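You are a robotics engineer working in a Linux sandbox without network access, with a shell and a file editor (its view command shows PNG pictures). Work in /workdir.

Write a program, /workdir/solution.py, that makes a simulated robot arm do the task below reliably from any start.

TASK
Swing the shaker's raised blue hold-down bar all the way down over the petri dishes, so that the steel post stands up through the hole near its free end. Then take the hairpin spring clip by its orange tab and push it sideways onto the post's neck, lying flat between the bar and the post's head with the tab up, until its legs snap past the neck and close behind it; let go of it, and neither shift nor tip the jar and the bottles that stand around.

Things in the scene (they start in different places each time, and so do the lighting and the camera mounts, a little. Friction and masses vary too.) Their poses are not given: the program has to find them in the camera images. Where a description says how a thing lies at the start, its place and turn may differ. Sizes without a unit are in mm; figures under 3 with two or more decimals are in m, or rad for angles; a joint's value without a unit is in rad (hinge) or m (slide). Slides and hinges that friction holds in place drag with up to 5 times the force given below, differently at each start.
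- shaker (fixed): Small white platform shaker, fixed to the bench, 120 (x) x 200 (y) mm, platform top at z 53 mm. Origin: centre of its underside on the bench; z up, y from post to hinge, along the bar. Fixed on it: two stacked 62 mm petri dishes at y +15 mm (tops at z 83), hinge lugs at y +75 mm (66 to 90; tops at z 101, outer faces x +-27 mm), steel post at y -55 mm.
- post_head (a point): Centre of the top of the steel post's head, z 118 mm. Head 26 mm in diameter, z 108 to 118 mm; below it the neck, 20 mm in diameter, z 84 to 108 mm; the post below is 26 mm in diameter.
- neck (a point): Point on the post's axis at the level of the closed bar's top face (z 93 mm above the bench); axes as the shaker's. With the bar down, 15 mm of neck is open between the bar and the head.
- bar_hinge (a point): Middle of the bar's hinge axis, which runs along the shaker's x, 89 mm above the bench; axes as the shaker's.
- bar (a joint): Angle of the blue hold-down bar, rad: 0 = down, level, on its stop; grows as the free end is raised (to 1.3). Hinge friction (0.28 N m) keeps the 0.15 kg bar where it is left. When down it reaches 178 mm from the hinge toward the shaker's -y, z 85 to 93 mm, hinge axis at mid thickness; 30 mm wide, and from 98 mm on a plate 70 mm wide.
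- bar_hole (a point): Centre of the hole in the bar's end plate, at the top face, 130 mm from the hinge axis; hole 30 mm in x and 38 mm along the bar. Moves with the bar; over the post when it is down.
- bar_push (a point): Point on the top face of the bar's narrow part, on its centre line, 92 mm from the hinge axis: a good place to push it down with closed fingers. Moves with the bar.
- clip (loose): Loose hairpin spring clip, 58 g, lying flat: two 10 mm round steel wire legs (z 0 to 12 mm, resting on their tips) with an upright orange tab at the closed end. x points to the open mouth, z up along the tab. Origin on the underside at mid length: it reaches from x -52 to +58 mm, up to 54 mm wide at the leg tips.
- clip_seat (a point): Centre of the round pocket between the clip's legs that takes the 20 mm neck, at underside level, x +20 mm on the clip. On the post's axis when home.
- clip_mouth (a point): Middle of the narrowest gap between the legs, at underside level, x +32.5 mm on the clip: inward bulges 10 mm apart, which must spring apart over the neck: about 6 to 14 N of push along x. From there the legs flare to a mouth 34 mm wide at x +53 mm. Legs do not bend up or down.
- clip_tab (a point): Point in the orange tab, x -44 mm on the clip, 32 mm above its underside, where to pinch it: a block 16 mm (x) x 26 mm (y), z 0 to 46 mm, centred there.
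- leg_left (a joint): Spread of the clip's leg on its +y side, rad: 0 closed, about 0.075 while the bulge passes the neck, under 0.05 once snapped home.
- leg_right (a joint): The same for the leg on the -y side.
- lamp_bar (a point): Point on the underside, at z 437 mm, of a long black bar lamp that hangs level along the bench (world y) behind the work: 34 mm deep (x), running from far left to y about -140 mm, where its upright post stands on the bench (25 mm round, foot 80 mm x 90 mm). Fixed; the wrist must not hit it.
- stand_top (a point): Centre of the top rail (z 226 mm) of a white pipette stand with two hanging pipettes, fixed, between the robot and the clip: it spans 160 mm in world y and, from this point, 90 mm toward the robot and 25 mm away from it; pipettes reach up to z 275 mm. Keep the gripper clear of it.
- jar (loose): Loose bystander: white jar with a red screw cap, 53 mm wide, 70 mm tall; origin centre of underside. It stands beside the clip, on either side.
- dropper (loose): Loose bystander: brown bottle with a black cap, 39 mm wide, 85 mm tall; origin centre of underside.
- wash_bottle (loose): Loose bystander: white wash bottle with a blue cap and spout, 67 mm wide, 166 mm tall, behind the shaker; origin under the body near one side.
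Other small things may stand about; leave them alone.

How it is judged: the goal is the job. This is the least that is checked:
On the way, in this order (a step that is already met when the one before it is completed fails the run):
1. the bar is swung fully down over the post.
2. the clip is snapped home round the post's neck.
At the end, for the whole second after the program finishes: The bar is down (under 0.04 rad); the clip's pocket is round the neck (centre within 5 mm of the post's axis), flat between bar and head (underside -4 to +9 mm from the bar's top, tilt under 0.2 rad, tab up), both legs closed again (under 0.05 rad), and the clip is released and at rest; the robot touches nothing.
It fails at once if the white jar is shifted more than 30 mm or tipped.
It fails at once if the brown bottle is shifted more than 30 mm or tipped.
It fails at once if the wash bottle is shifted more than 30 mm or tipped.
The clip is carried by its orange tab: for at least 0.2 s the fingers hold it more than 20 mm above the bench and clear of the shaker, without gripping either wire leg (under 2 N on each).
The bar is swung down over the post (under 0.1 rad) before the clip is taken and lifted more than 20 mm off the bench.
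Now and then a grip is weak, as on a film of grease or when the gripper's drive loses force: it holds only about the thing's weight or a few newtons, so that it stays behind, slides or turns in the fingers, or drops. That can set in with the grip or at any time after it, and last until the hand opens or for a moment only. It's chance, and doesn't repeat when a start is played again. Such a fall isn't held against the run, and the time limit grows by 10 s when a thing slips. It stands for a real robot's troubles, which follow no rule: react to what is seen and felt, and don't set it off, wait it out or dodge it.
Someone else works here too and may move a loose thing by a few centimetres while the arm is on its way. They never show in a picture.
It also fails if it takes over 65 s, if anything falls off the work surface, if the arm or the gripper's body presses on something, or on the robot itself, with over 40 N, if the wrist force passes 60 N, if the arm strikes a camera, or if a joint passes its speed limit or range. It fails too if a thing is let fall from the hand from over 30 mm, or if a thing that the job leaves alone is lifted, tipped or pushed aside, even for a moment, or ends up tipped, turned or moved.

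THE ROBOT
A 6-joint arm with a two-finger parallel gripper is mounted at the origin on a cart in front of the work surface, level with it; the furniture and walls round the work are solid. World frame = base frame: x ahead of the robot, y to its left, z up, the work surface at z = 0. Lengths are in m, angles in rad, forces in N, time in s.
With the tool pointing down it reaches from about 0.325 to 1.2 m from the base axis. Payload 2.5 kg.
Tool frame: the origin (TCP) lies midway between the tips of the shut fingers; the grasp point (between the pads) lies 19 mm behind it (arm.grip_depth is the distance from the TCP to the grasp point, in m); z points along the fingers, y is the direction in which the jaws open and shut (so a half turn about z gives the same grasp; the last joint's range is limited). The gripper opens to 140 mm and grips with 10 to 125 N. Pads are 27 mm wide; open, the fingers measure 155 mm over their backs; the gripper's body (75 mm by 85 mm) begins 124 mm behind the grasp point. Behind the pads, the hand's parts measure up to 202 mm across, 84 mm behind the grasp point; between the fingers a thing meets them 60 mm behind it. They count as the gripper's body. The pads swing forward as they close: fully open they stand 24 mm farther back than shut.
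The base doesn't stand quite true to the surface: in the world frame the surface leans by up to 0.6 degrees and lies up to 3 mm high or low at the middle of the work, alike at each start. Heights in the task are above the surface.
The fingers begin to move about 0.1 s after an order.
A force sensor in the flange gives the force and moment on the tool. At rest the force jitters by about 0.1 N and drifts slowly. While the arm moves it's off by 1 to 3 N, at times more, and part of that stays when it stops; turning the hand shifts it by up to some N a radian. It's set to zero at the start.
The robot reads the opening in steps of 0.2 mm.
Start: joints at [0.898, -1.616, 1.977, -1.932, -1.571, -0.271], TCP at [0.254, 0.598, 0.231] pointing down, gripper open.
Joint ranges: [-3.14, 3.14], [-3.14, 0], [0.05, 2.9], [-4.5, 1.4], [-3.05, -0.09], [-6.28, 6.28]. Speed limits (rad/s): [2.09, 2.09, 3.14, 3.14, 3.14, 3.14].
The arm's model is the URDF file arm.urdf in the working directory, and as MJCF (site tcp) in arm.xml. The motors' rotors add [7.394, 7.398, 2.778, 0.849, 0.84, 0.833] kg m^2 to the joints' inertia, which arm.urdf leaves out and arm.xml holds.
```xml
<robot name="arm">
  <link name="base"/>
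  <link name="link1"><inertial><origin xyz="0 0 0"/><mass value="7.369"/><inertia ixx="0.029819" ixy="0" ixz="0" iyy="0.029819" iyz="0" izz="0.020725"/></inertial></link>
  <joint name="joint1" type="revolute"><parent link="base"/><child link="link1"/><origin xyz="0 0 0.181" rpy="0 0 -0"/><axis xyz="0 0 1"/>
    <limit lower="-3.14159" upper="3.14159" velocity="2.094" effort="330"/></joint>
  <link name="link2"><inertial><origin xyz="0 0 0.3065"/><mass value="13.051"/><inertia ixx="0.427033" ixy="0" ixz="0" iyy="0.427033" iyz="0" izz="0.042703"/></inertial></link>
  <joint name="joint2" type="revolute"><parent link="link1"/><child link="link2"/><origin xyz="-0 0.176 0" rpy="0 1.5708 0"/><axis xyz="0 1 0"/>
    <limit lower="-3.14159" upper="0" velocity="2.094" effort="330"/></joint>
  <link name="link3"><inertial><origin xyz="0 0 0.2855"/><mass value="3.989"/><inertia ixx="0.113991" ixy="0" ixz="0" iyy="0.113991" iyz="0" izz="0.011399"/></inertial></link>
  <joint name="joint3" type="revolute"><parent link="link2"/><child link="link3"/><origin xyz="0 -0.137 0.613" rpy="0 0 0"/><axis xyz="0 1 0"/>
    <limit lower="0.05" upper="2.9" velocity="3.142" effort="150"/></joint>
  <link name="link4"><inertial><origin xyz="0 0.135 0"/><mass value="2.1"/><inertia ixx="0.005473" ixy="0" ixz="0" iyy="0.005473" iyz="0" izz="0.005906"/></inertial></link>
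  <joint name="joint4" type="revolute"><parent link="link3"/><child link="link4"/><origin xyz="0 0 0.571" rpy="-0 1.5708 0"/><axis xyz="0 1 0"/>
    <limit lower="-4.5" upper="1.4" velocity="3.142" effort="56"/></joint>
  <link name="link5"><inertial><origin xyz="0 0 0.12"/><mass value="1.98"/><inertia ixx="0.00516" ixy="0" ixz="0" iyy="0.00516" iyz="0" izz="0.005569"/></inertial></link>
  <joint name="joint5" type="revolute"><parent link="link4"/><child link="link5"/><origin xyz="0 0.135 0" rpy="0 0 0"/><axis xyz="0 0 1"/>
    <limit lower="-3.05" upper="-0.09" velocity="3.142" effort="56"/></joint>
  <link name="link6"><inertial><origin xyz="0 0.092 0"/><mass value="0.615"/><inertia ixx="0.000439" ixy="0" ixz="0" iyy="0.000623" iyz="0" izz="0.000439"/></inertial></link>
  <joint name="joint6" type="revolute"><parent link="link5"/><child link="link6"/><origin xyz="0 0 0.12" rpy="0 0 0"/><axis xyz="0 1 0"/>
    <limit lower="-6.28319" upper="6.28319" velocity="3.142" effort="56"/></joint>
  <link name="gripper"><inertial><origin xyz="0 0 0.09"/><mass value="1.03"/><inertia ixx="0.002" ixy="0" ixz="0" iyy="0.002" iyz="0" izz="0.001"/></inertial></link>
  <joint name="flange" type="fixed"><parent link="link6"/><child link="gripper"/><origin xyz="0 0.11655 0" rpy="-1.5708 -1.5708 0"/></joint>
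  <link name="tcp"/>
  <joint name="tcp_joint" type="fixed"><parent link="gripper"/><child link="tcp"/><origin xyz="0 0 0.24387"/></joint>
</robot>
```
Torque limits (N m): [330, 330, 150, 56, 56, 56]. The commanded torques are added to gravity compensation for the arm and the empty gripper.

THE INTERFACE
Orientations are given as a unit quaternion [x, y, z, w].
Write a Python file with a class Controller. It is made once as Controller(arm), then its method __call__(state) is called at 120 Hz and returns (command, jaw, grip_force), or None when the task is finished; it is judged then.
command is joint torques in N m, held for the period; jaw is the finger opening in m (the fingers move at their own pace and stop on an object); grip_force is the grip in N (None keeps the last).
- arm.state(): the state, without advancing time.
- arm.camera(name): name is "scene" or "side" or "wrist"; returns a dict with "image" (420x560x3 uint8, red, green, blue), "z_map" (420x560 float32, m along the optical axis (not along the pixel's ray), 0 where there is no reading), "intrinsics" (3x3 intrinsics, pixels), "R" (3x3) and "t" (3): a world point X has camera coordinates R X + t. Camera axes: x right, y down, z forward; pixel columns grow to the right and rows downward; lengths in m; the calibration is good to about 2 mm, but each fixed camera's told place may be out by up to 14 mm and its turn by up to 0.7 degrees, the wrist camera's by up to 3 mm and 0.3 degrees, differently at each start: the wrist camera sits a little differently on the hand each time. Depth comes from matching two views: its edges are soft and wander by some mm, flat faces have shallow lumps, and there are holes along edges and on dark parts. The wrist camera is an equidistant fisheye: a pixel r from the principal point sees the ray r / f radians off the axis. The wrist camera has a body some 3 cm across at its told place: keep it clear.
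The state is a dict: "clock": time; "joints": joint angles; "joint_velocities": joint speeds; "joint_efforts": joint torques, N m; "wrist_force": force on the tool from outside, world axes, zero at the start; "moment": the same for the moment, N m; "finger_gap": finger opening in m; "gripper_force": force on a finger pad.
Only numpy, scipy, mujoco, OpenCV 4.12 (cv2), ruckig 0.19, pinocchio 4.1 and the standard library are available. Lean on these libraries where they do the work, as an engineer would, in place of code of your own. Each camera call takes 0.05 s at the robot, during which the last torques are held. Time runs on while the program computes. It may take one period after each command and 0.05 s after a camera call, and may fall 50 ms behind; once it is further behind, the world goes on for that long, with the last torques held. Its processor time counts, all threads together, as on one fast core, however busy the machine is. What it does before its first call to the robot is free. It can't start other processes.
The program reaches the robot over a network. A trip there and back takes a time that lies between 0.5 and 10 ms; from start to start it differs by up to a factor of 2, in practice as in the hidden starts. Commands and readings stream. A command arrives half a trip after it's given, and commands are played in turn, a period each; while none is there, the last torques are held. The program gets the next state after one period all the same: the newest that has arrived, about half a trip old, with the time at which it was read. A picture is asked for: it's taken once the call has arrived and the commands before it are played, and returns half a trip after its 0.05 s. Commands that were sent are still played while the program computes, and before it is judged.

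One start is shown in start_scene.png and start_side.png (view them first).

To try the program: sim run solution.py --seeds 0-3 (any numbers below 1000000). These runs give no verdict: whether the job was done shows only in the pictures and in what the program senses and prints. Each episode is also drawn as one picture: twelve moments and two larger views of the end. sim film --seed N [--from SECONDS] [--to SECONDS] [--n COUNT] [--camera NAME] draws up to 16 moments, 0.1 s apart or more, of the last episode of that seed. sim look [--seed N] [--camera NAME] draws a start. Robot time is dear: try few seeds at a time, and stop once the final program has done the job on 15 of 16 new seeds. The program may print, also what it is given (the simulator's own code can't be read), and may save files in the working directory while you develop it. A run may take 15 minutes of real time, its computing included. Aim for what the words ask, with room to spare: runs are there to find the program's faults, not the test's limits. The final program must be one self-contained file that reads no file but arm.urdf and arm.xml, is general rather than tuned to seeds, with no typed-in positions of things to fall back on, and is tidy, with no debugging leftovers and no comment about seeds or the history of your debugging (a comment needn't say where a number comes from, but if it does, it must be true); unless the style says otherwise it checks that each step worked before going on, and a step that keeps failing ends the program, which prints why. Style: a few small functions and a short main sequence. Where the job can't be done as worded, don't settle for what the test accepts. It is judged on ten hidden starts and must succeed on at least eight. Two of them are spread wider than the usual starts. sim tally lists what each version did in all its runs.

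View /workdir/start_scene.png

View /workdir/start_side.png

```bash
cd /workdir; ls -la; cat arm.xml; sim --help; nproc; python -V
```

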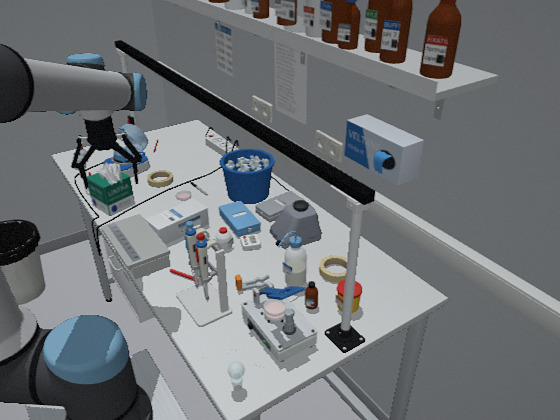

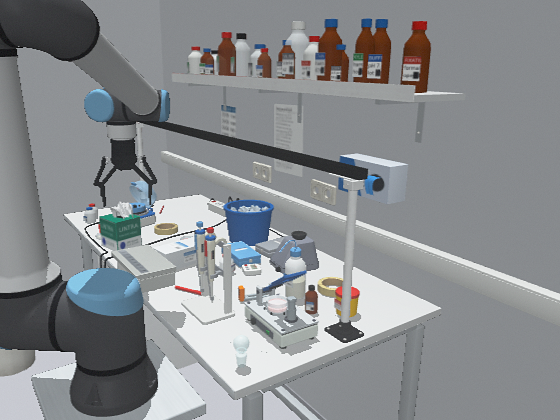

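```text
total 724
drwxr-xr-x  3 agent agent   4096 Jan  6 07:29 .
drwxr-xr-x 23 root  root    4096 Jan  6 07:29 ..
-rw-r--r--  1 agent agent   2862 Jan  1  1970 arm.urdf
-rw-r--r--  1 agent agent   1916 Jan  1  1970 arm.xml
drwxr-xr-x  2 agent agent   4096 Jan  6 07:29 pics
-rw-r--r--  1 agent agent 373110 Jan  1  1970 start_scene.png
-rw-r--r--  1 agent agent 341263 Jan  1  1970 start_side.png
<mujoco model="arm">
  <compiler angle="radian" eulerseq="XYZ"/>
  <worldbody>
    <body name="link1" pos="0 0 0.181" euler="0 0 -0">
      <joint name="joint1" axis="0 0 1" range="-3.14159 3.14159" armature="7.39"/>
      <inertial pos="0 0 0" mass="7.369" fullinertia="0.029819 0.029819 0.020725 0 0 0"/>
      <body name="link2" pos="-0 0.176 0" euler="0 1.5708 0">
        <joint name="joint2" axis="0 1 0" range="-3.14159 0" armature="7.4"/>
        <inertial pos="0 0 0.3065" mass="13.051" fullinertia="0.427033 0.427033 0.042703 0 0 0"/>
        <body name="link3" pos="0 -0.137 0.613" euler="0 0 0">
          <joint name="joint3" axis="0 1 0" range="0.05 2.9" armature="2.78"/>
          <inertial pos="0 0 0.2855" mass="3.989" fullinertia="0.113991 0.113991 0.011399 0 0 0"/>
          <body name="link4" pos="0 0 0.571" euler="-0 1.5708 0">
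            <joint name="joint4" axis="0 1 0" range="-4.5 1.4" armature="0.849"/>
            <inertial pos="0 0.135 0" mass="2.1" fullinertia="0.005473 0.005473 0.005906 0 0 0"/>
            <body name="link5" pos="0 0.135 0" euler="0 0 0">
              <joint name="joint5" axis="0 0 1" range="-3.05 -0.09" armature="0.84"/>
              <inertial pos="0 0 0.12" mass="1.98" fullinertia="0.00516 0.00516 0.005569 0 0 0"/>
              <body name="link6" pos="0 0 0.12" euler="0 0 0">
                <joint name="joint6" axis="0 1 0" range="-6.28319 6.28319" armature="0.833"/>
                <inertial pos="0 0.092 0" mass="0.615" fullinertia="0.000439 0.000623 0.000439 0 0 0"/>
                <body name="gripper" pos="0 0.11655 0" euler="-1.5708 -1.5708 0">
                  <inertial pos="0 0 0.090" mass="1.03" diaginertia="0.002 0.002 0.001"/>
                  <site name="tcp" pos="0 0 0.24387"/>
                </body>
              </body>
            </body>
          </body>
        </body>
      </body>
    </body>
  </worldbody>
</mujoco>usage: sim [-h] {run,look,film,tally} ...

positional arguments:
  {run,look,film,tally}

options:
  -h, --help            show this help message and exit
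4
Python 3.13.15
```

```bash
cd /workdir; for c in run look film tally; do sim $c --help; done; ls pics; python -c "import matplotlib, PIL; print('ok')"; pip list 2>/dev/null
python -c "
import cv2
for n in ['scene','side']:
    im=cv2.imread(f'start_{n}.png'); cv2.imwrite(f'/tmp/{n}.png',cv2.resize(im[200:400,160:400],None,fx=5,fy=5,interpolation=cv2.INTER_CUBIC))"
```

View /tmp/scene.png

```text
usage: sim run [-h] [--seeds SEEDS] [--film] program

positional arguments:
  program

options:
  -h, --help     show this help message and exit
  --seeds SEEDS
  --film
usage: sim look [-h] [--seed SEED] [--camera CAMERA]

options:
  -h, --help       show this help message and exit
  --seed SEED
  --camera CAMERA
usage: sim film [-h] [--seed SEED] [--from START] [--to STOP] [--n N]
                [--camera CAMERA]

options:
  -h, --help       show this help message and exit
  --seed SEED
  --from START
  --to STOP
  --n N
  --camera CAMERA
usage: sim tally [-h] [program]

positional arguments:
  program

options:
  -h, --help  show this help message and exit
Traceback (most recent call last):
  File "<string>", line 1, in <module>
    import matplotlib, PIL; print('ok')
    ^^^^^^^^^^^^^^^^^^^^^^
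ModuleNotFoundError: No module named 'matplotlib'
```

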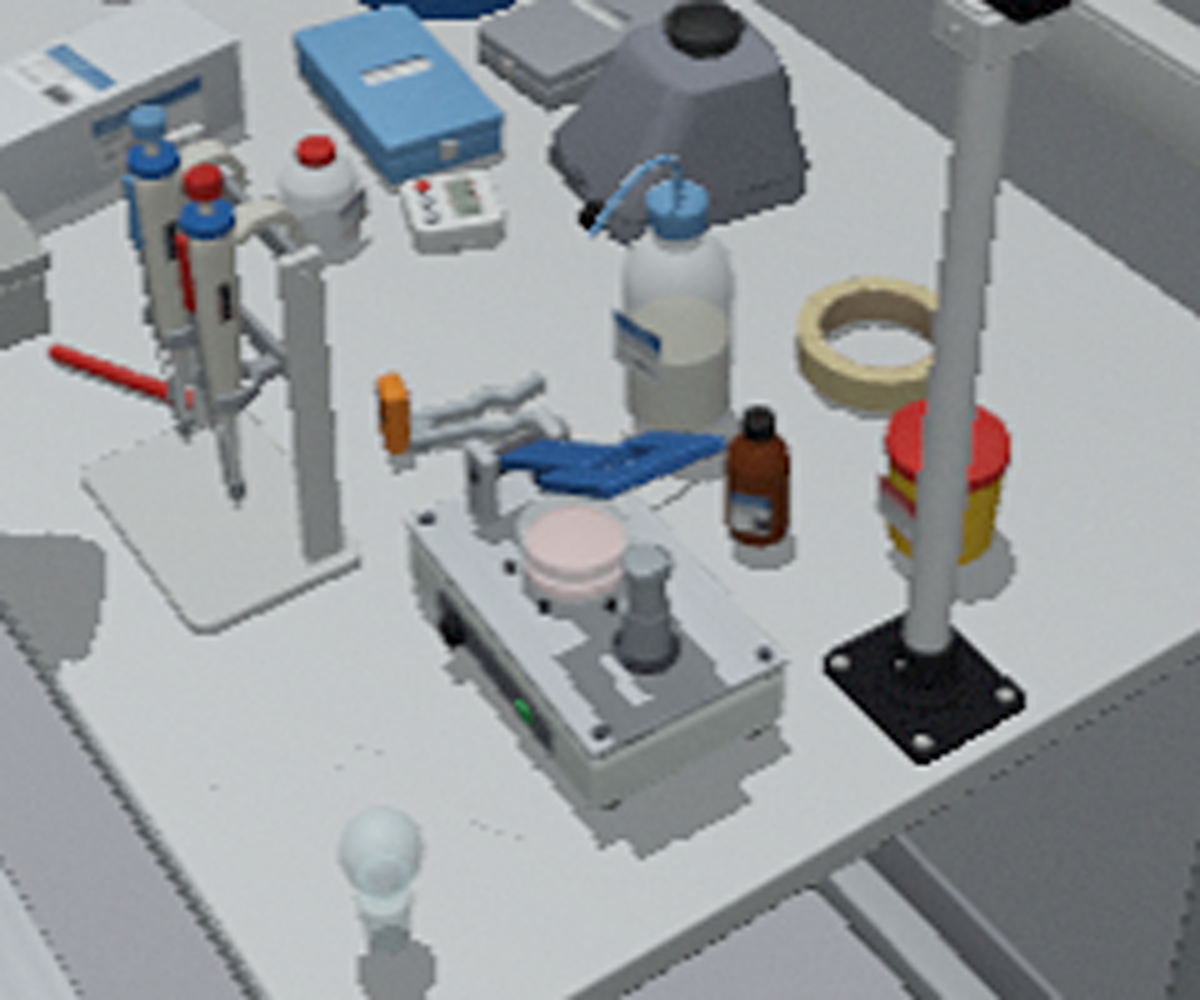

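```bash
cd /workdir; mkdir -p dev data; cat > dev/grab.py <<'E'
import numpy as np, pickle, time, glob
class Controller:
    def __init__(s, arm):
        s.arm=arm
        print([a for a in dir(arm) if not a.startswith('_')], arm.grip_depth)
    def __call__(s, st):
        d={n:s.arm.camera(n) for n in ['scene','side','wrist']}
        d['st']=st; print(st, s.arm.state()['clock'])
        k=len(glob.glob('/workdir/data/start*.pkl'))
        pickle.dump(d,open(f'data/start_{time.time():.3f}.pkl','wb'))
        return None
E
time sim run dev/grab.py --seeds 0-7; ls data pics
```

```text
seed 0: ran (1.47 s)
  peaks (forces smoothed over 0.04 s; joint_speed as a share of its limit): {'wrist_N': 0.41, 'joint_speed': 0.0}
  printed:
    ['MotionError', 'camera', 'grip_depth', 'state'] 0.0188
    {'clock': 0.0, 'joints': array([ 0.89799573, -1.61593823,  1.97831688, -1.93160702, -1.5707992 ,
           -0.27101658]), 'joint_velocities': array([ 8.55367032e-04, -4.94717615e-04, -1.72206782e-03, -7.13884435e-04,
           -1.42107523e-03, -5.72546095e-05]), 'joint_efforts': array([-1.91197047e-01, -4.00255268e+01, -4.46748391e+01, -4.31196142e+00,
           -2.01348409e-02,  1.93100657e-02]), 'wrist_force': array([0., 0., 0.]), 'moment': array([-7.75301503e-05, -1.09087398e-03,  6.59881018e-04]), 'gripper_force': 0.0, 'finger_gap': 0.140008} 0.1667
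seed 1: ran (1.46 s)
  peaks (forces smoothed over 0.04 s; joint_speed as a share of its limit): {'wrist_N': 0.42, 'joint_speed': 0.0}
  printed:
    ['MotionError', 'camera', 'grip_depth', 'state'] 0.0188
    {'clock': 0.0, 'joints': array([ 0.8980035 , -1.61593111,  1.97830605, -1.93161475, -1.57079701,
           -0.27099604]), 'joint_velocities': array([-3.19827128e-04,  3.33712307e-04, -1.47141917e-03, -7.73265946e-05,
            1.84912329e-03,  1.42557054e-03]), 'joint_efforts': array([-1.80686431e-01, -4.00890845e+01, -4.46508503e+01, -4.30476344e+00,
            3.34249196e-02,  4.50582005e-02]), 'wrist_force': array([0., 0., 0.]), 'moment': array([0.01264385, 0.00842875, 0.00476434]), 'gripper_force': 0.0, 'finger_gap': 0.140008} 0.1583
seed 2: ran (1.47 s)
  peaks (forces smoothed over 0.04 s; joint_speed as a share of its limit): {'wrist_N': 0.41, 'joint_speed': 0.0}
  printed:
    ['MotionError', 'camera', 'grip_depth', 'state'] 0.0188
    {'clock': 0.0, 'joints': array([ 0.89801395, -1.61593085,  1.97831104, -1.93160774, -1.57080546,
           -0.27098981]), 'joint_velocities': array([-0.00053175, -0.00072732,  0.00106048,  0.00060656,  0.00102567,
           -0.00130685]), 'joint_efforts': array([-1.91022928e-01, -4.01318086e+01, -4.46767333e+01, -4.31292766e+00,
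           -1.57368660e-02, -3.49911133e-02]), 'wrist_force': array([0., 0., 0.]), 'moment': array([-0.0001941 ,  0.00183688,  0.00138518]), 'gripper_force': 0.0, 'finger_gap': 0.140008} 0.1667
seed 3: ran (1.46 s)
  peaks (forces smoothed over 0.04 s; joint_speed as a share of its limit): {'wrist_N': 0.42, 'joint_speed': 0.0}
  printed:
    ['MotionError', 'camera', 'grip_depth', 'state'] 0.0188
    {'clock': 0.0, 'joints': array([ 0.89800642, -1.61593224,  1.97830328, -1.93160862, -1.57078656,
           -0.27100013]), 'joint_velocities': array([-0.00081162,  0.00088324,  0.00016576,  0.00094485, -0.00033978,
           -0.00090777]), 'joint_efforts': array([-2.31589629e-01, -4.02035894e+01, -4.46876526e+01, -4.25855053e+00,
            7.13500108e-03, -7.02814663e-03]), 'wrist_force': array([0., 0., 0.]), 'moment': array([-0.0099538 ,  0.00155904,  0.00758803]), 'gripper_force': 0.0, 'finger_gap': 0.140008} 0.1583
seed 4: ran (1.46 s)
  peaks (forces smoothed over 0.04 s; joint_speed as a share of its limit): {'wrist_N': 0.42, 'joint_speed': 0.0}
  printed:
    ['MotionError', 'camera', 'grip_depth', 'state'] 0.0188
    {'clock': 0.0, 'joints': array([ 0.89800533, -1.61593079,  1.97830885, -1.93160239, -1.57079539,
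           -0.27100066]), 'joint_velocities': array([-0.00018018,  0.00043656, -0.0005036 , -0.00076517, -0.00078843,
            0.00034699]), 'joint_efforts': array([-1.99475695e-01, -4.01694151e+01, -4.46878697e+01, -4.29370680e+00,
           -5.90830461e-02, -2.66006253e-02]), 'wrist_force': array([0., 0., 0.]), 'moment': array([ 0.00176573, -0.0033025 ,  0.01545406]), 'gripper_force': 0.0, 'finger_gap': 0.140008} 0.1583
seed 5: ran (1.46 s)
  peaks (forces smoothed over 0.04 s; joint_speed as a share of its limit): {'wrist_N': 0.42, 'joint_speed': 0.0}
  printed:
    ['MotionError', 'camera', 'grip_depth', 'state'] 0.0188
    {'clock': 0.0, 'joints': array([ 0.898007  , -1.61593902,  1.97830683, -1.93162046, -1.57079391,
           -0.27101042]), 'joint_velocities': array([ 4.67338507e-04,  1.82767461e-03, -8.48733922e-04, -1.52339560e-03,
            5.19701945e-04, -8.39746449e-05]), 'joint_efforts': array([-1.94681441e-01, -4.02582481e+01, -4.47364167e+01, -4.27136715e+00,
           -7.20918005e-02,  2.24877538e-02]), 'wrist_force': array([0., 0., 0.]), 'moment': array([-0.01487285, -0.00523095, -0.00126886]), 'gripper_force': 0.0, 'finger_gap': 0.140008} 0.1583
seed 6: ran (1.46 s)
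  peaks (forces smoothed over 0.04 s; joint_speed as a share of its limit): {'wrist_N': 0.42, 'joint_speed': 0.0}
  printed:
    ['MotionError', 'camera', 'grip_depth', 'state'] 0.0188
    {'clock': 0.0, 'joints': array([ 0.89799503, -1.6159403 ,  1.97830655, -1.93161195, -1.57080804,
           -0.27099115]), 'joint_velocities': array([-0.00091315,  0.00149933,  0.00010498, -0.00089935, -0.0005485 ,
            0.00047378]), 'joint_efforts': array([-2.14547358e-01, -4.01745308e+01, -4.46799401e+01, -4.24828552e+00,
            3.06494819e-02,  2.15958171e-02]), 'wrist_force': array([0., 0., 0.]), 'moment': array([ 0.00183957, -0.00995315,  0.00686306]), 'gripper_force': 0.0, 'finger_gap': 0.140008} 0.1583
seed 7: ran (1.46 s)
  peaks (forces smoothed over 0.04 s; joint_speed as a share of its limit): {'wrist_N': 0.42, 'joint_speed': 0.0}
  printed:
    ['MotionError', 'camera', 'grip_depth', 'state'] 0.0188
    {'clock': 0.0, 'joints': array([ 0.89799788, -1.61593052,  1.97830489, -1.93162345, -1.57079533,
           -0.2710079 ]), 'joint_velocities': array([-6.72118963e-04,  9.83325933e-05,  6.95755130e-05,  1.46449338e-04,
            1.40508658e-03, -1.03958932e-03]), 'joint_efforts': array([ -0.20073424, -40.11988429, -44.71922556,  -4.20206208,
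            -0.05287553,  -0.06748235]), 'wrist_force': array([0., 0., 0.]), 'moment': array([ 0.01172903, -0.00408825, -0.01082946]), 'gripper_force': 0.0, 'finger_gap': 0.140008} 0.1583
8 run
data:
start_1799220743.175.pkl
start_1799220743.687.pkl
start_1799220743.785.pkl
start_1799220745.472.pkl
start_1799220750.935.pkl
start_1799220751.486.pkl
start_1799220751.543.pkl
start_1799220753.603.pkl

pics:

real	0m18.134s
user	0m0.041s
sys	0m0.015s
```

```bash
cd /workdir; cat > dev/viz.py <<'E'
import numpy as np, cv2, pickle, glob
def cloud(c, fish):
    K=c['intrinsics']; z=c['z_map']; v,u=np.mgrid[:420,:560]
    x=(u-K[0,2])/K[0,0]; y=(v-K[1,2])/K[1,1]
    if fish:
        r=np.hypot(x,y)+1e-9; s=np.tan(np.minimum(r,1.5))/r; x=x*s;y=y*s
    P=np.stack([x*z,y*z,z],-1)
    return (P-c['t'])@c['R'], z>0
def top(P,col,x0=.3,x1=1.0,y0=-.4,y1=.4,res=.001,zmax=.6,r=1,height=False,hm=.25):
    H=int((x1-x0)/res);W=int((y1-y0)/res); im=np.zeros((H,W,3),np.uint8)
    m=(P[:,2]<zmax)&(P[:,2]>-.03);P=P[m];col=col[m]; o=np.argsort(P[:,2]);P=P[o];col=col[o]
    if height: col=cv2.applyColorMap(np.clip(P[:,2]/hm*255,0,255).astype(np.uint8)[:,None],cv2.COLORMAP_TURBO)[:,0,::-1]
    for a in range(-r,r+1):
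      for b in range(-r,r+1):
        i=((x1-P[:,0])/res).astype(int)+a;j=((y1-P[:,1])/res).astype(int)+b
        k=(i>=0)&(i<H)&(j>=0)&(j<W); im[i[k],j[k]]=col[k]
    im=im[:,:,::-1].copy()
    for x in np.arange(np.ceil(x0*10)/10,x1,.1):
        cv2.putText(im,f'{x:.1f}',(0,int((x1-x)/res)),0,.4,(0,255,255));cv2.line(im,(0,int((x1-x)/res)),(W,int((x1-x)/res)),(0,120,120))
    for y in np.arange(np.ceil(y0*10)/10,y1,.1):
        cv2.putText(im,f'{y:.1f}',(int((y1-y)/res),10),0,.4,(0,255,255));cv2.line(im,(int((y1-y)/res),0),(int((y1-y)/res),H),(0,120,120))
    return im
E
cat > dev/a.py <<'E'
from viz import *
np.set_printoptions(precision=4,suppress=True)
fs=sorted(glob.glob('../data/start*'))
ims=[];tops=[]
for f in fs:
    d=pickle.load(open(f,'rb'))
    ims.append(cv2.resize(d['scene']['image'][190:400,150:400,::-1],None,fx=2,fy=2,interpolation=cv2.INTER_CUBIC))
    Ps=[];cs=[]
    for n in ['scene','side','wrist']:
        c=d[n]; 
        if f==fs[0]: print(n,c['intrinsics'],c['R'],-c['R'].T@c['t'],c.keys())
        P,m=cloud(c,n=='wrist')
        if n!='wrist':Ps.append(P[m]);cs.append(c['image'][m])
    tops.append(top(np.vstack(Ps),np.vstack(cs),res=.0015,r=0))
cv2.imwrite('/tmp/a.png',np.vstack([np.hstack(ims[:4]),np.hstack(ims[4:])]))
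cv2.imwrite('/tmp/b.png',np.vstack([np.hstack(tops[:4]),np.hstack(tops[4:])]))
cv2.imwrite('/tmp/c.png',np.vstack([np.hstack([d[n]['image'][...,::-1] for n in ['scene','side','wrist']]),np.hstack([cv2.applyColorMap(np.clip(d[n]['z_map']*s,0,255).astype(np.uint8),cv2.COLORMAP_TURBO) for n,s in [('scene',100),('side',100),('wrist',300)]])]))
import mujoco
m=mujoco.MjModel.from_xml_path('../arm.xml');D=mujoco.MjData(m);D.qpos[:]=d['st']['joints'];mujoco.mj_forward(m,D)
R=D.site_xmat[0].reshape(3,3);p=D.site_xpos[0];print(R,p)
c=d['wrist'];print(R.T@(-c['R'].T@c['t']-p), R.T@c['R'].T)
E
cd dev; python a.py
```

View /tmp/a.png

View /tmp/b.png

View /tmp/c.png

```text
scene [[494.2476   0.     277.9033]
 [  0.     494.2476 214.5946]
 [  0.       0.       1.    ]] [[ 0.8531 -0.5213  0.0209]
 [-0.258  -0.4564 -0.8516]
 [ 0.4534  0.7211 -0.5239]] [-0.063  -0.7845  0.9816] dict_keys(['image', 'z_map', 'intrinsics', 'R', 't'])
side [[495.199    0.     273.7297]
 [  0.     495.199  216.5173]
 [  0.       0.       1.    ]] [[ 0.819  -0.573   0.0301]
 [-0.1627 -0.2822 -0.9455]
 [ 0.5502  0.7695 -0.3243]] [-0.2599 -0.9742  0.7317] dict_keys(['image', 'z_map', 'intrinsics', 'R', 't'])
wrist [[325.1923   0.     276.8609]
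 [  0.     325.1923 209.5166]
 [  0.       0.       1.    ]] [[ 0.9202 -0.3914  0.0007]
 [-0.382  -0.8976  0.2201]
 [-0.0855 -0.2028 -0.9755]] [0.2762 0.6674 0.453 ] dict_keys(['image', 'z_map', 'intrinsics', 'R', 't'])
[[ 0.3911  0.9204 -0.001 ]
 [ 0.9204 -0.3911 -0.0012]
 [-0.0015 -0.0004 -1.    ]] [0.2538 0.5978 0.2304]
[ 0.0725 -0.0067 -0.2228] [[-0.0004 -0.9758 -0.2186]
 [ 1.     -0.0006  0.001 ]
 [-0.0011 -0.2186  0.9758]]
```

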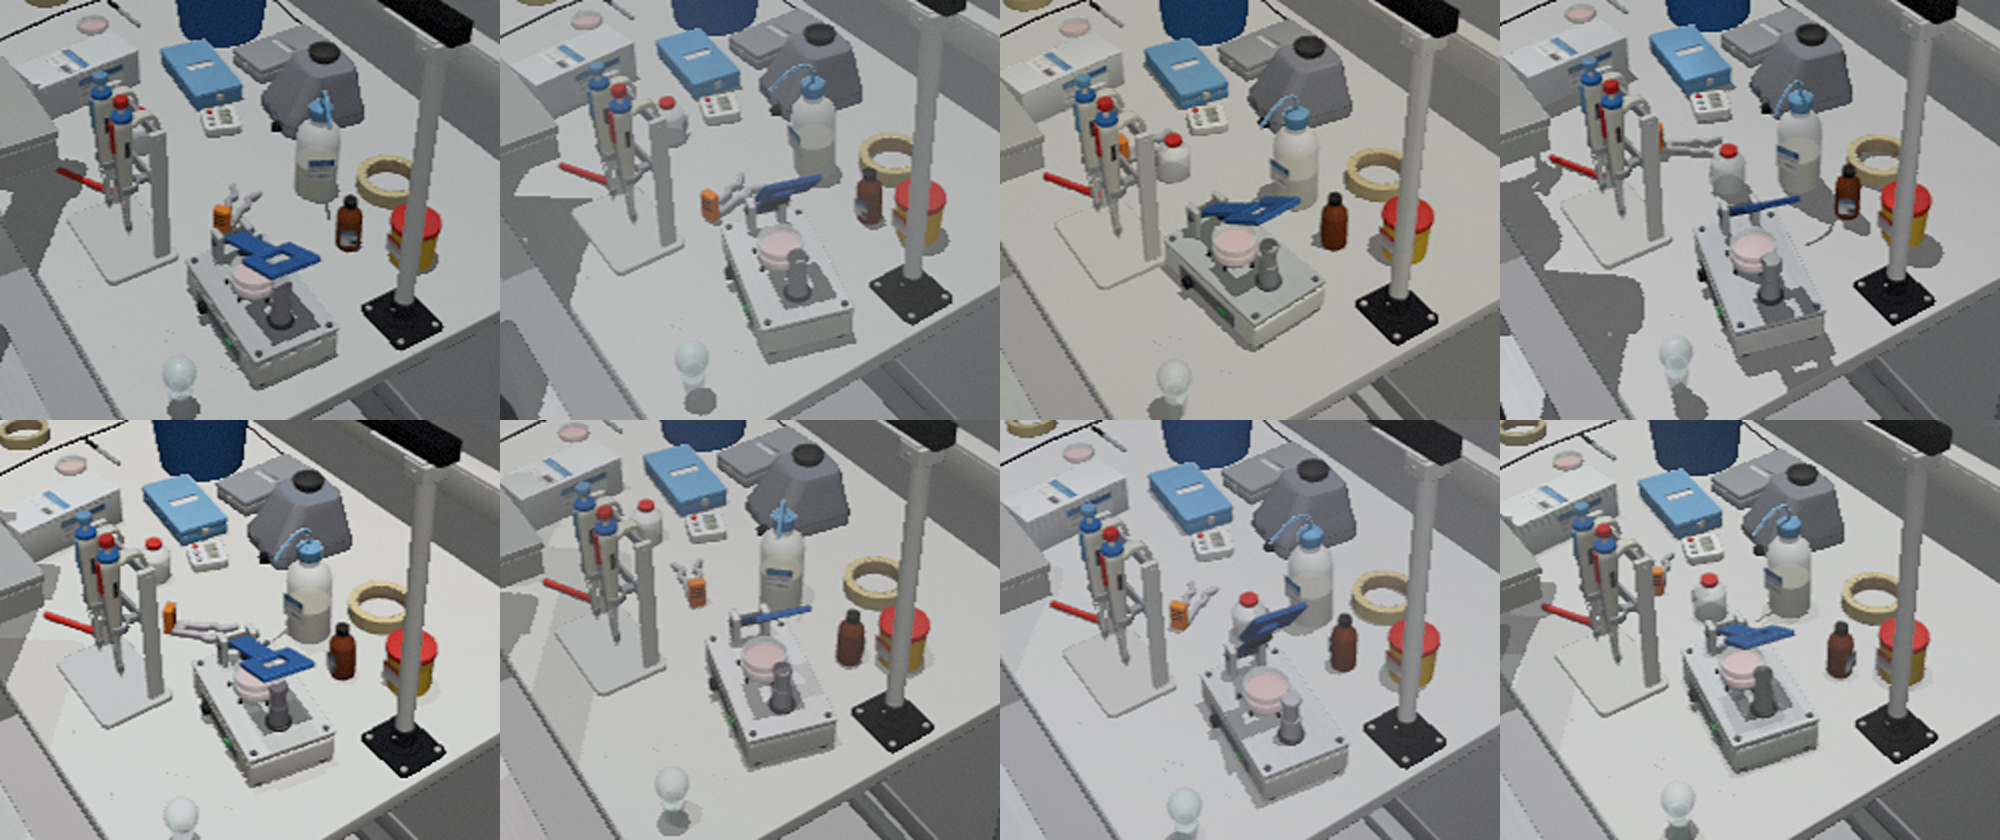

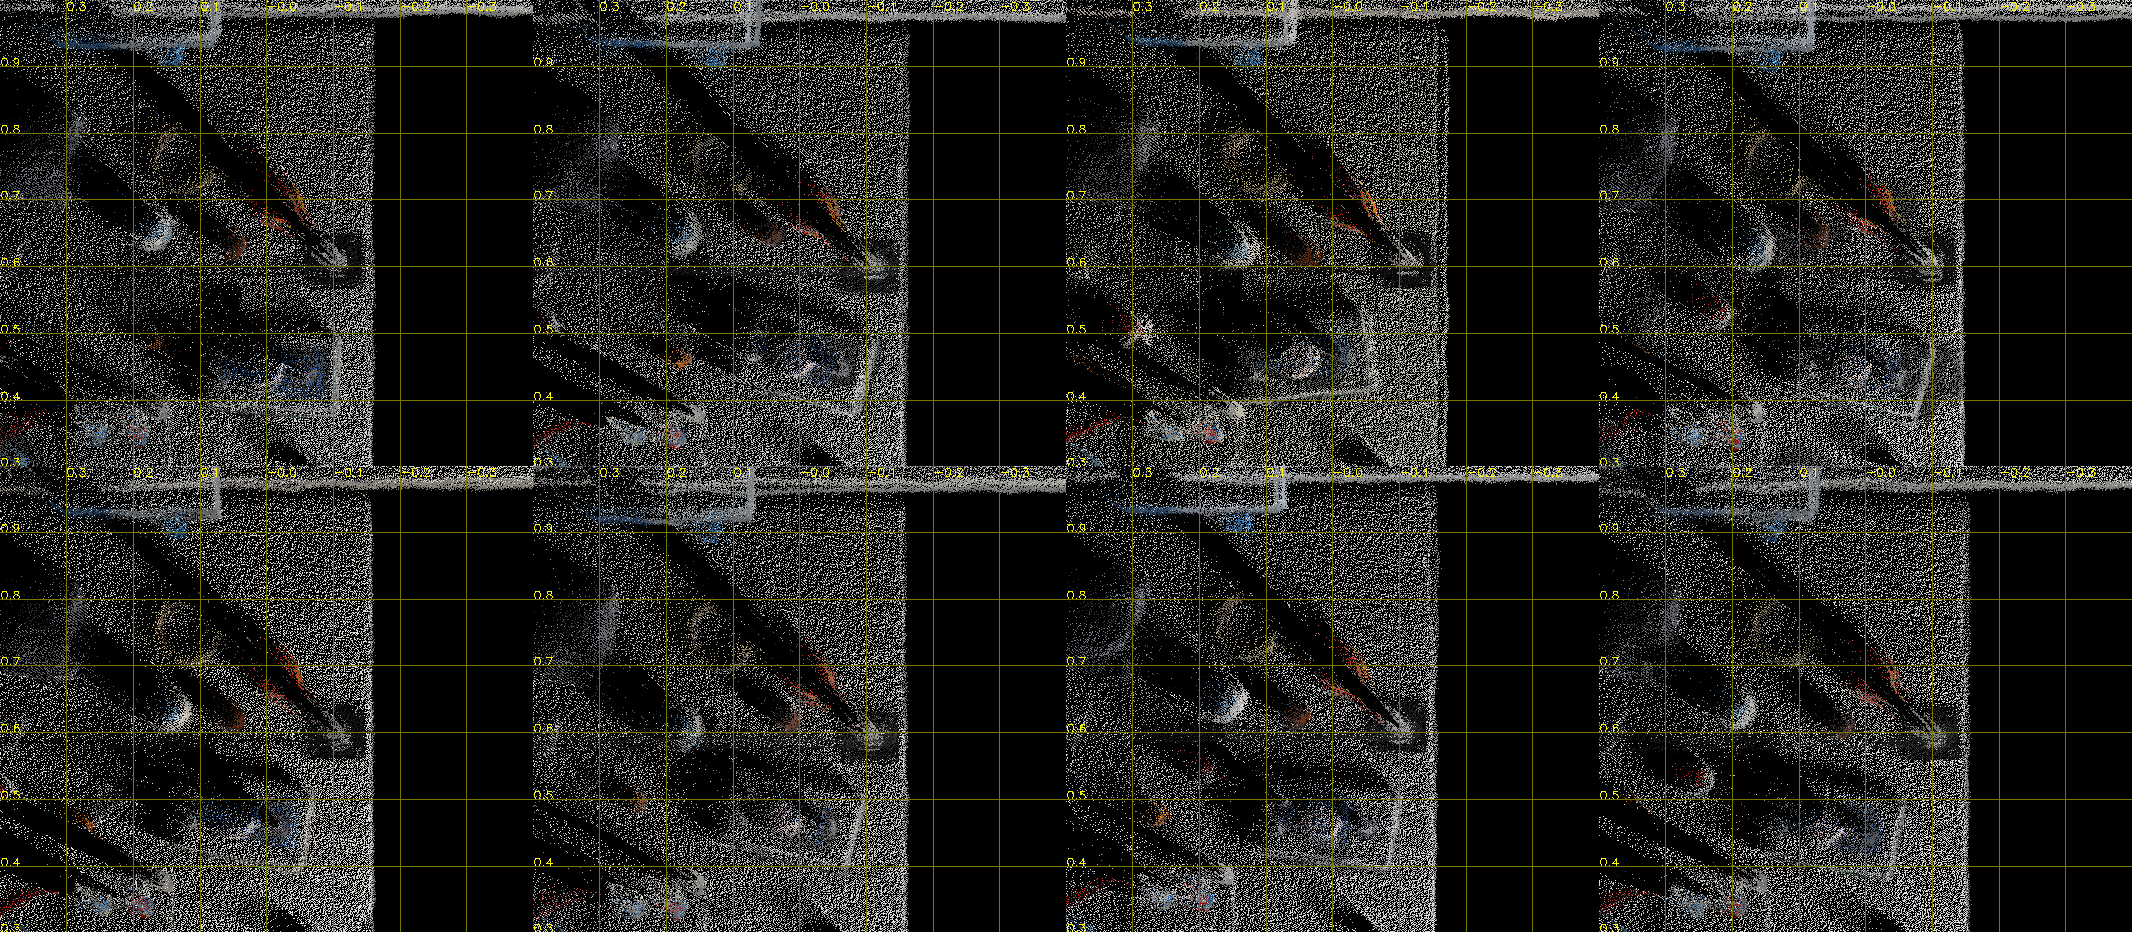

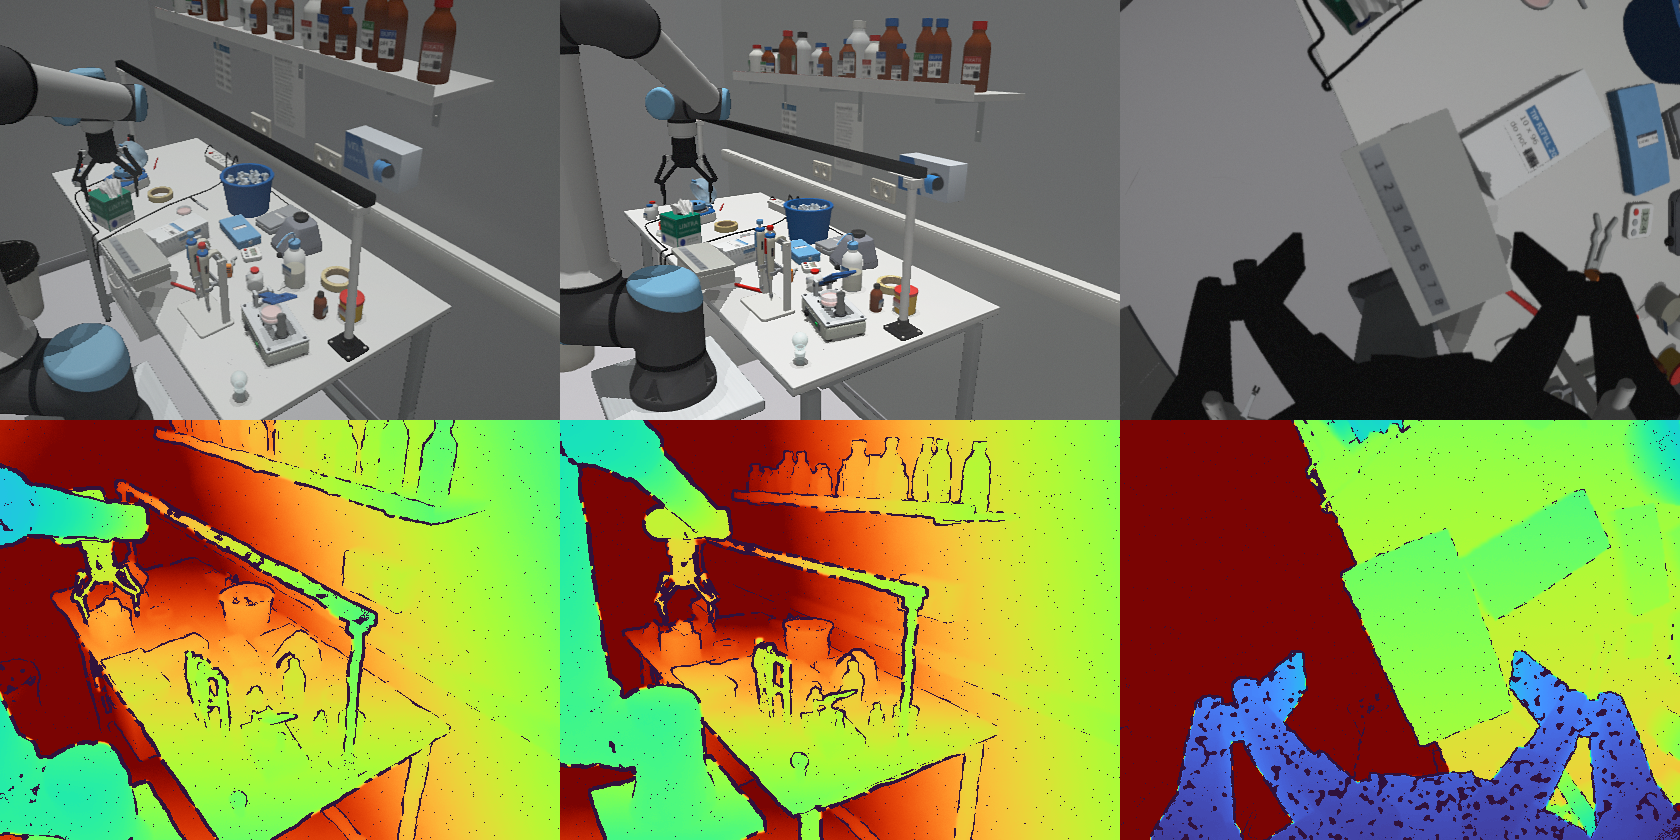

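```bash
cd /workdir; cat > dev/explore.py <<'E'
import numpy as np, pickle, time, mujoco
from scipy.spatial.transform import Rotation as Rot
DT=1/120
def down(yaw):
    c,s=np.cos(yaw),np.sin(yaw)
    return np.array([[c,s,0],[s,-c,0],[0,0,-1.]])
class Controller:
    def __init__(s, arm):
        s.arm=arm; s.m=mujoco.MjModel.from_xml_path('arm.xml'); s.m.opt.gravity[:]=0; s.d=mujoco.MjData(s.m)
        s.g=None; s.log=[]; s.shots=[]; s.jaw=.14; s.I=np.zeros(6)
    def fk(s,q):
        s.d.qpos[:]=q; mujoco.mj_kinematics(s.m,s.d); mujoco.mj_comPos(s.m,s.d)
        J=np.zeros((6,6)); mujoco.mj_jacSite(s.m,s.d,J[:3],J[3:],0)
        return s.d.site_xpos[0].copy(), s.d.site_xmat[0].reshape(3,3).copy(), J
    def step(s,pose):
        q=s.q.copy(); Rd=down(pose[3])
        for _ in range(2):
            p,R,J=s.fk(q); q+=np.linalg.solve(J,np.r_[pose[:3]-p,Rot.from_matrix(Rd@R.T).as_rotvec()])
        v=(q-s.q)/DT; a=(v-s.v)/DT; s.q,s.v,s.pose=q,v,pose
        e=q-s.st['joints']; ev=v-s.st['joint_velocities']; w=22
        s.I+=e*DT
        s.d.qpos[:]=q; s.d.qvel[:]=v; s.d.qacc[:]=np.clip(a,-15,15)+w*w*(e+4*s.I)+1.6*w*ev
        mujoco.mj_inverse(s.m,s.d); tau=s.d.qfrc_inverse.copy()
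        s.log.append(np.r_[s.st['clock'],q,v,s.st['joints'],s.st['joint_velocities'],tau,s.st['wrist_force'],s.st['finger_gap']])
        return tau
    def move(s,pose,T):
        a=s.pose.copy(); pose=np.array(pose); n=int(T/DT)
        for i in range(1,n+1):
            u=i/n; yield s.step(a+(pose-a)*u**3*(10-15*u+6*u*u))
    def shot(s):
        yield from s.move(s.pose,.3)
        c=s.arm.camera('wrist'); c['st']=s.st; s.shots.append(c)
    def main(s):
        s.q=s.st['joints'].copy(); s.v=np.zeros(6); p,R,J=s.fk(s.q); s.pose=np.r_[p,np.arctan2(R[1,0],R[0,0])]
        fixed={n:s.arm.camera(n) for n in ['scene','side']}
        yield from s.move([.27,.56,.33,1.],1.)
        yield from s.move([.42,.12,.33,0],1.8); yield from s.shot()
        s.jaw=.06
        yield from s.move([.43,.22,.31,0],.8); yield from s.shot()
        yield from s.move([.45,.09,.31,-1.57],1.4); yield from s.shot()
        s.jaw=0
        yield from s.move([.45,.09,.29,-1.57],.8); yield from s.shot()
        pickle.dump((fixed,s.shots,np.array(s.log)),open(f'data/ex_{time.time():.3f}.pkl','wb'))
    def __call__(s, st):
        s.st=st
        if s.g is None: s.g=s.main()
        t=next(s.g,None)
        return None if t is None else (t,s.jaw,60)
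E
time sim run dev/explore.py --seeds 0-3; ls pics data
```

```text
seed 0: stopped at 1.32 s: the force at the wrist passed 60 N (1.32 s)
  peaks (forces smoothed over 0.04 s; joint_speed as a share of its limit): {'wrist_N': 61.55, 'joint_speed': 0.13}
seed 1: ran (8.62 s)
  peaks (forces smoothed over 0.04 s; joint_speed as a share of its limit): {'wrist_N': 10.18, 'joint_speed': 0.54}
seed 2: stopped at 1.28 s: the force at the wrist passed 60 N (1.28 s)
  peaks (forces smoothed over 0.04 s; joint_speed as a share of its limit): {'wrist_N': 60.77, 'joint_speed': 0.13}
seed 3: ran (8.62 s)
  peaks (forces smoothed over 0.04 s; joint_speed as a share of its limit): {'wrist_N': 10.22, 'joint_speed': 0.54}
seed 0 drawn, picture: /workdir/pics/film_12_0.png
seed 1 drawn, picture: /workdir/pics/film_12_1.png
seed 2 drawn, picture: /workdir/pics/film_12_2.png
seed 3 drawn, picture: /workdir/pics/film_12_3.png
4 run
data:
ex_1799220859.548.pkl
ex_1799220859.863.pkl
start_1799220743.175.pkl
start_1799220743.687.pkl
start_1799220743.785.pkl
start_1799220745.472.pkl
start_1799220750.935.pkl
start_1799220751.486.pkl
start_1799220751.543.pkl
start_1799220753.603.pkl

pics:
film_12_0.png
film_12_1.png
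film_12_2.png
film_12_3.png

real	0m25.735s
user	0m0.030s
sys	0m0.021s
```

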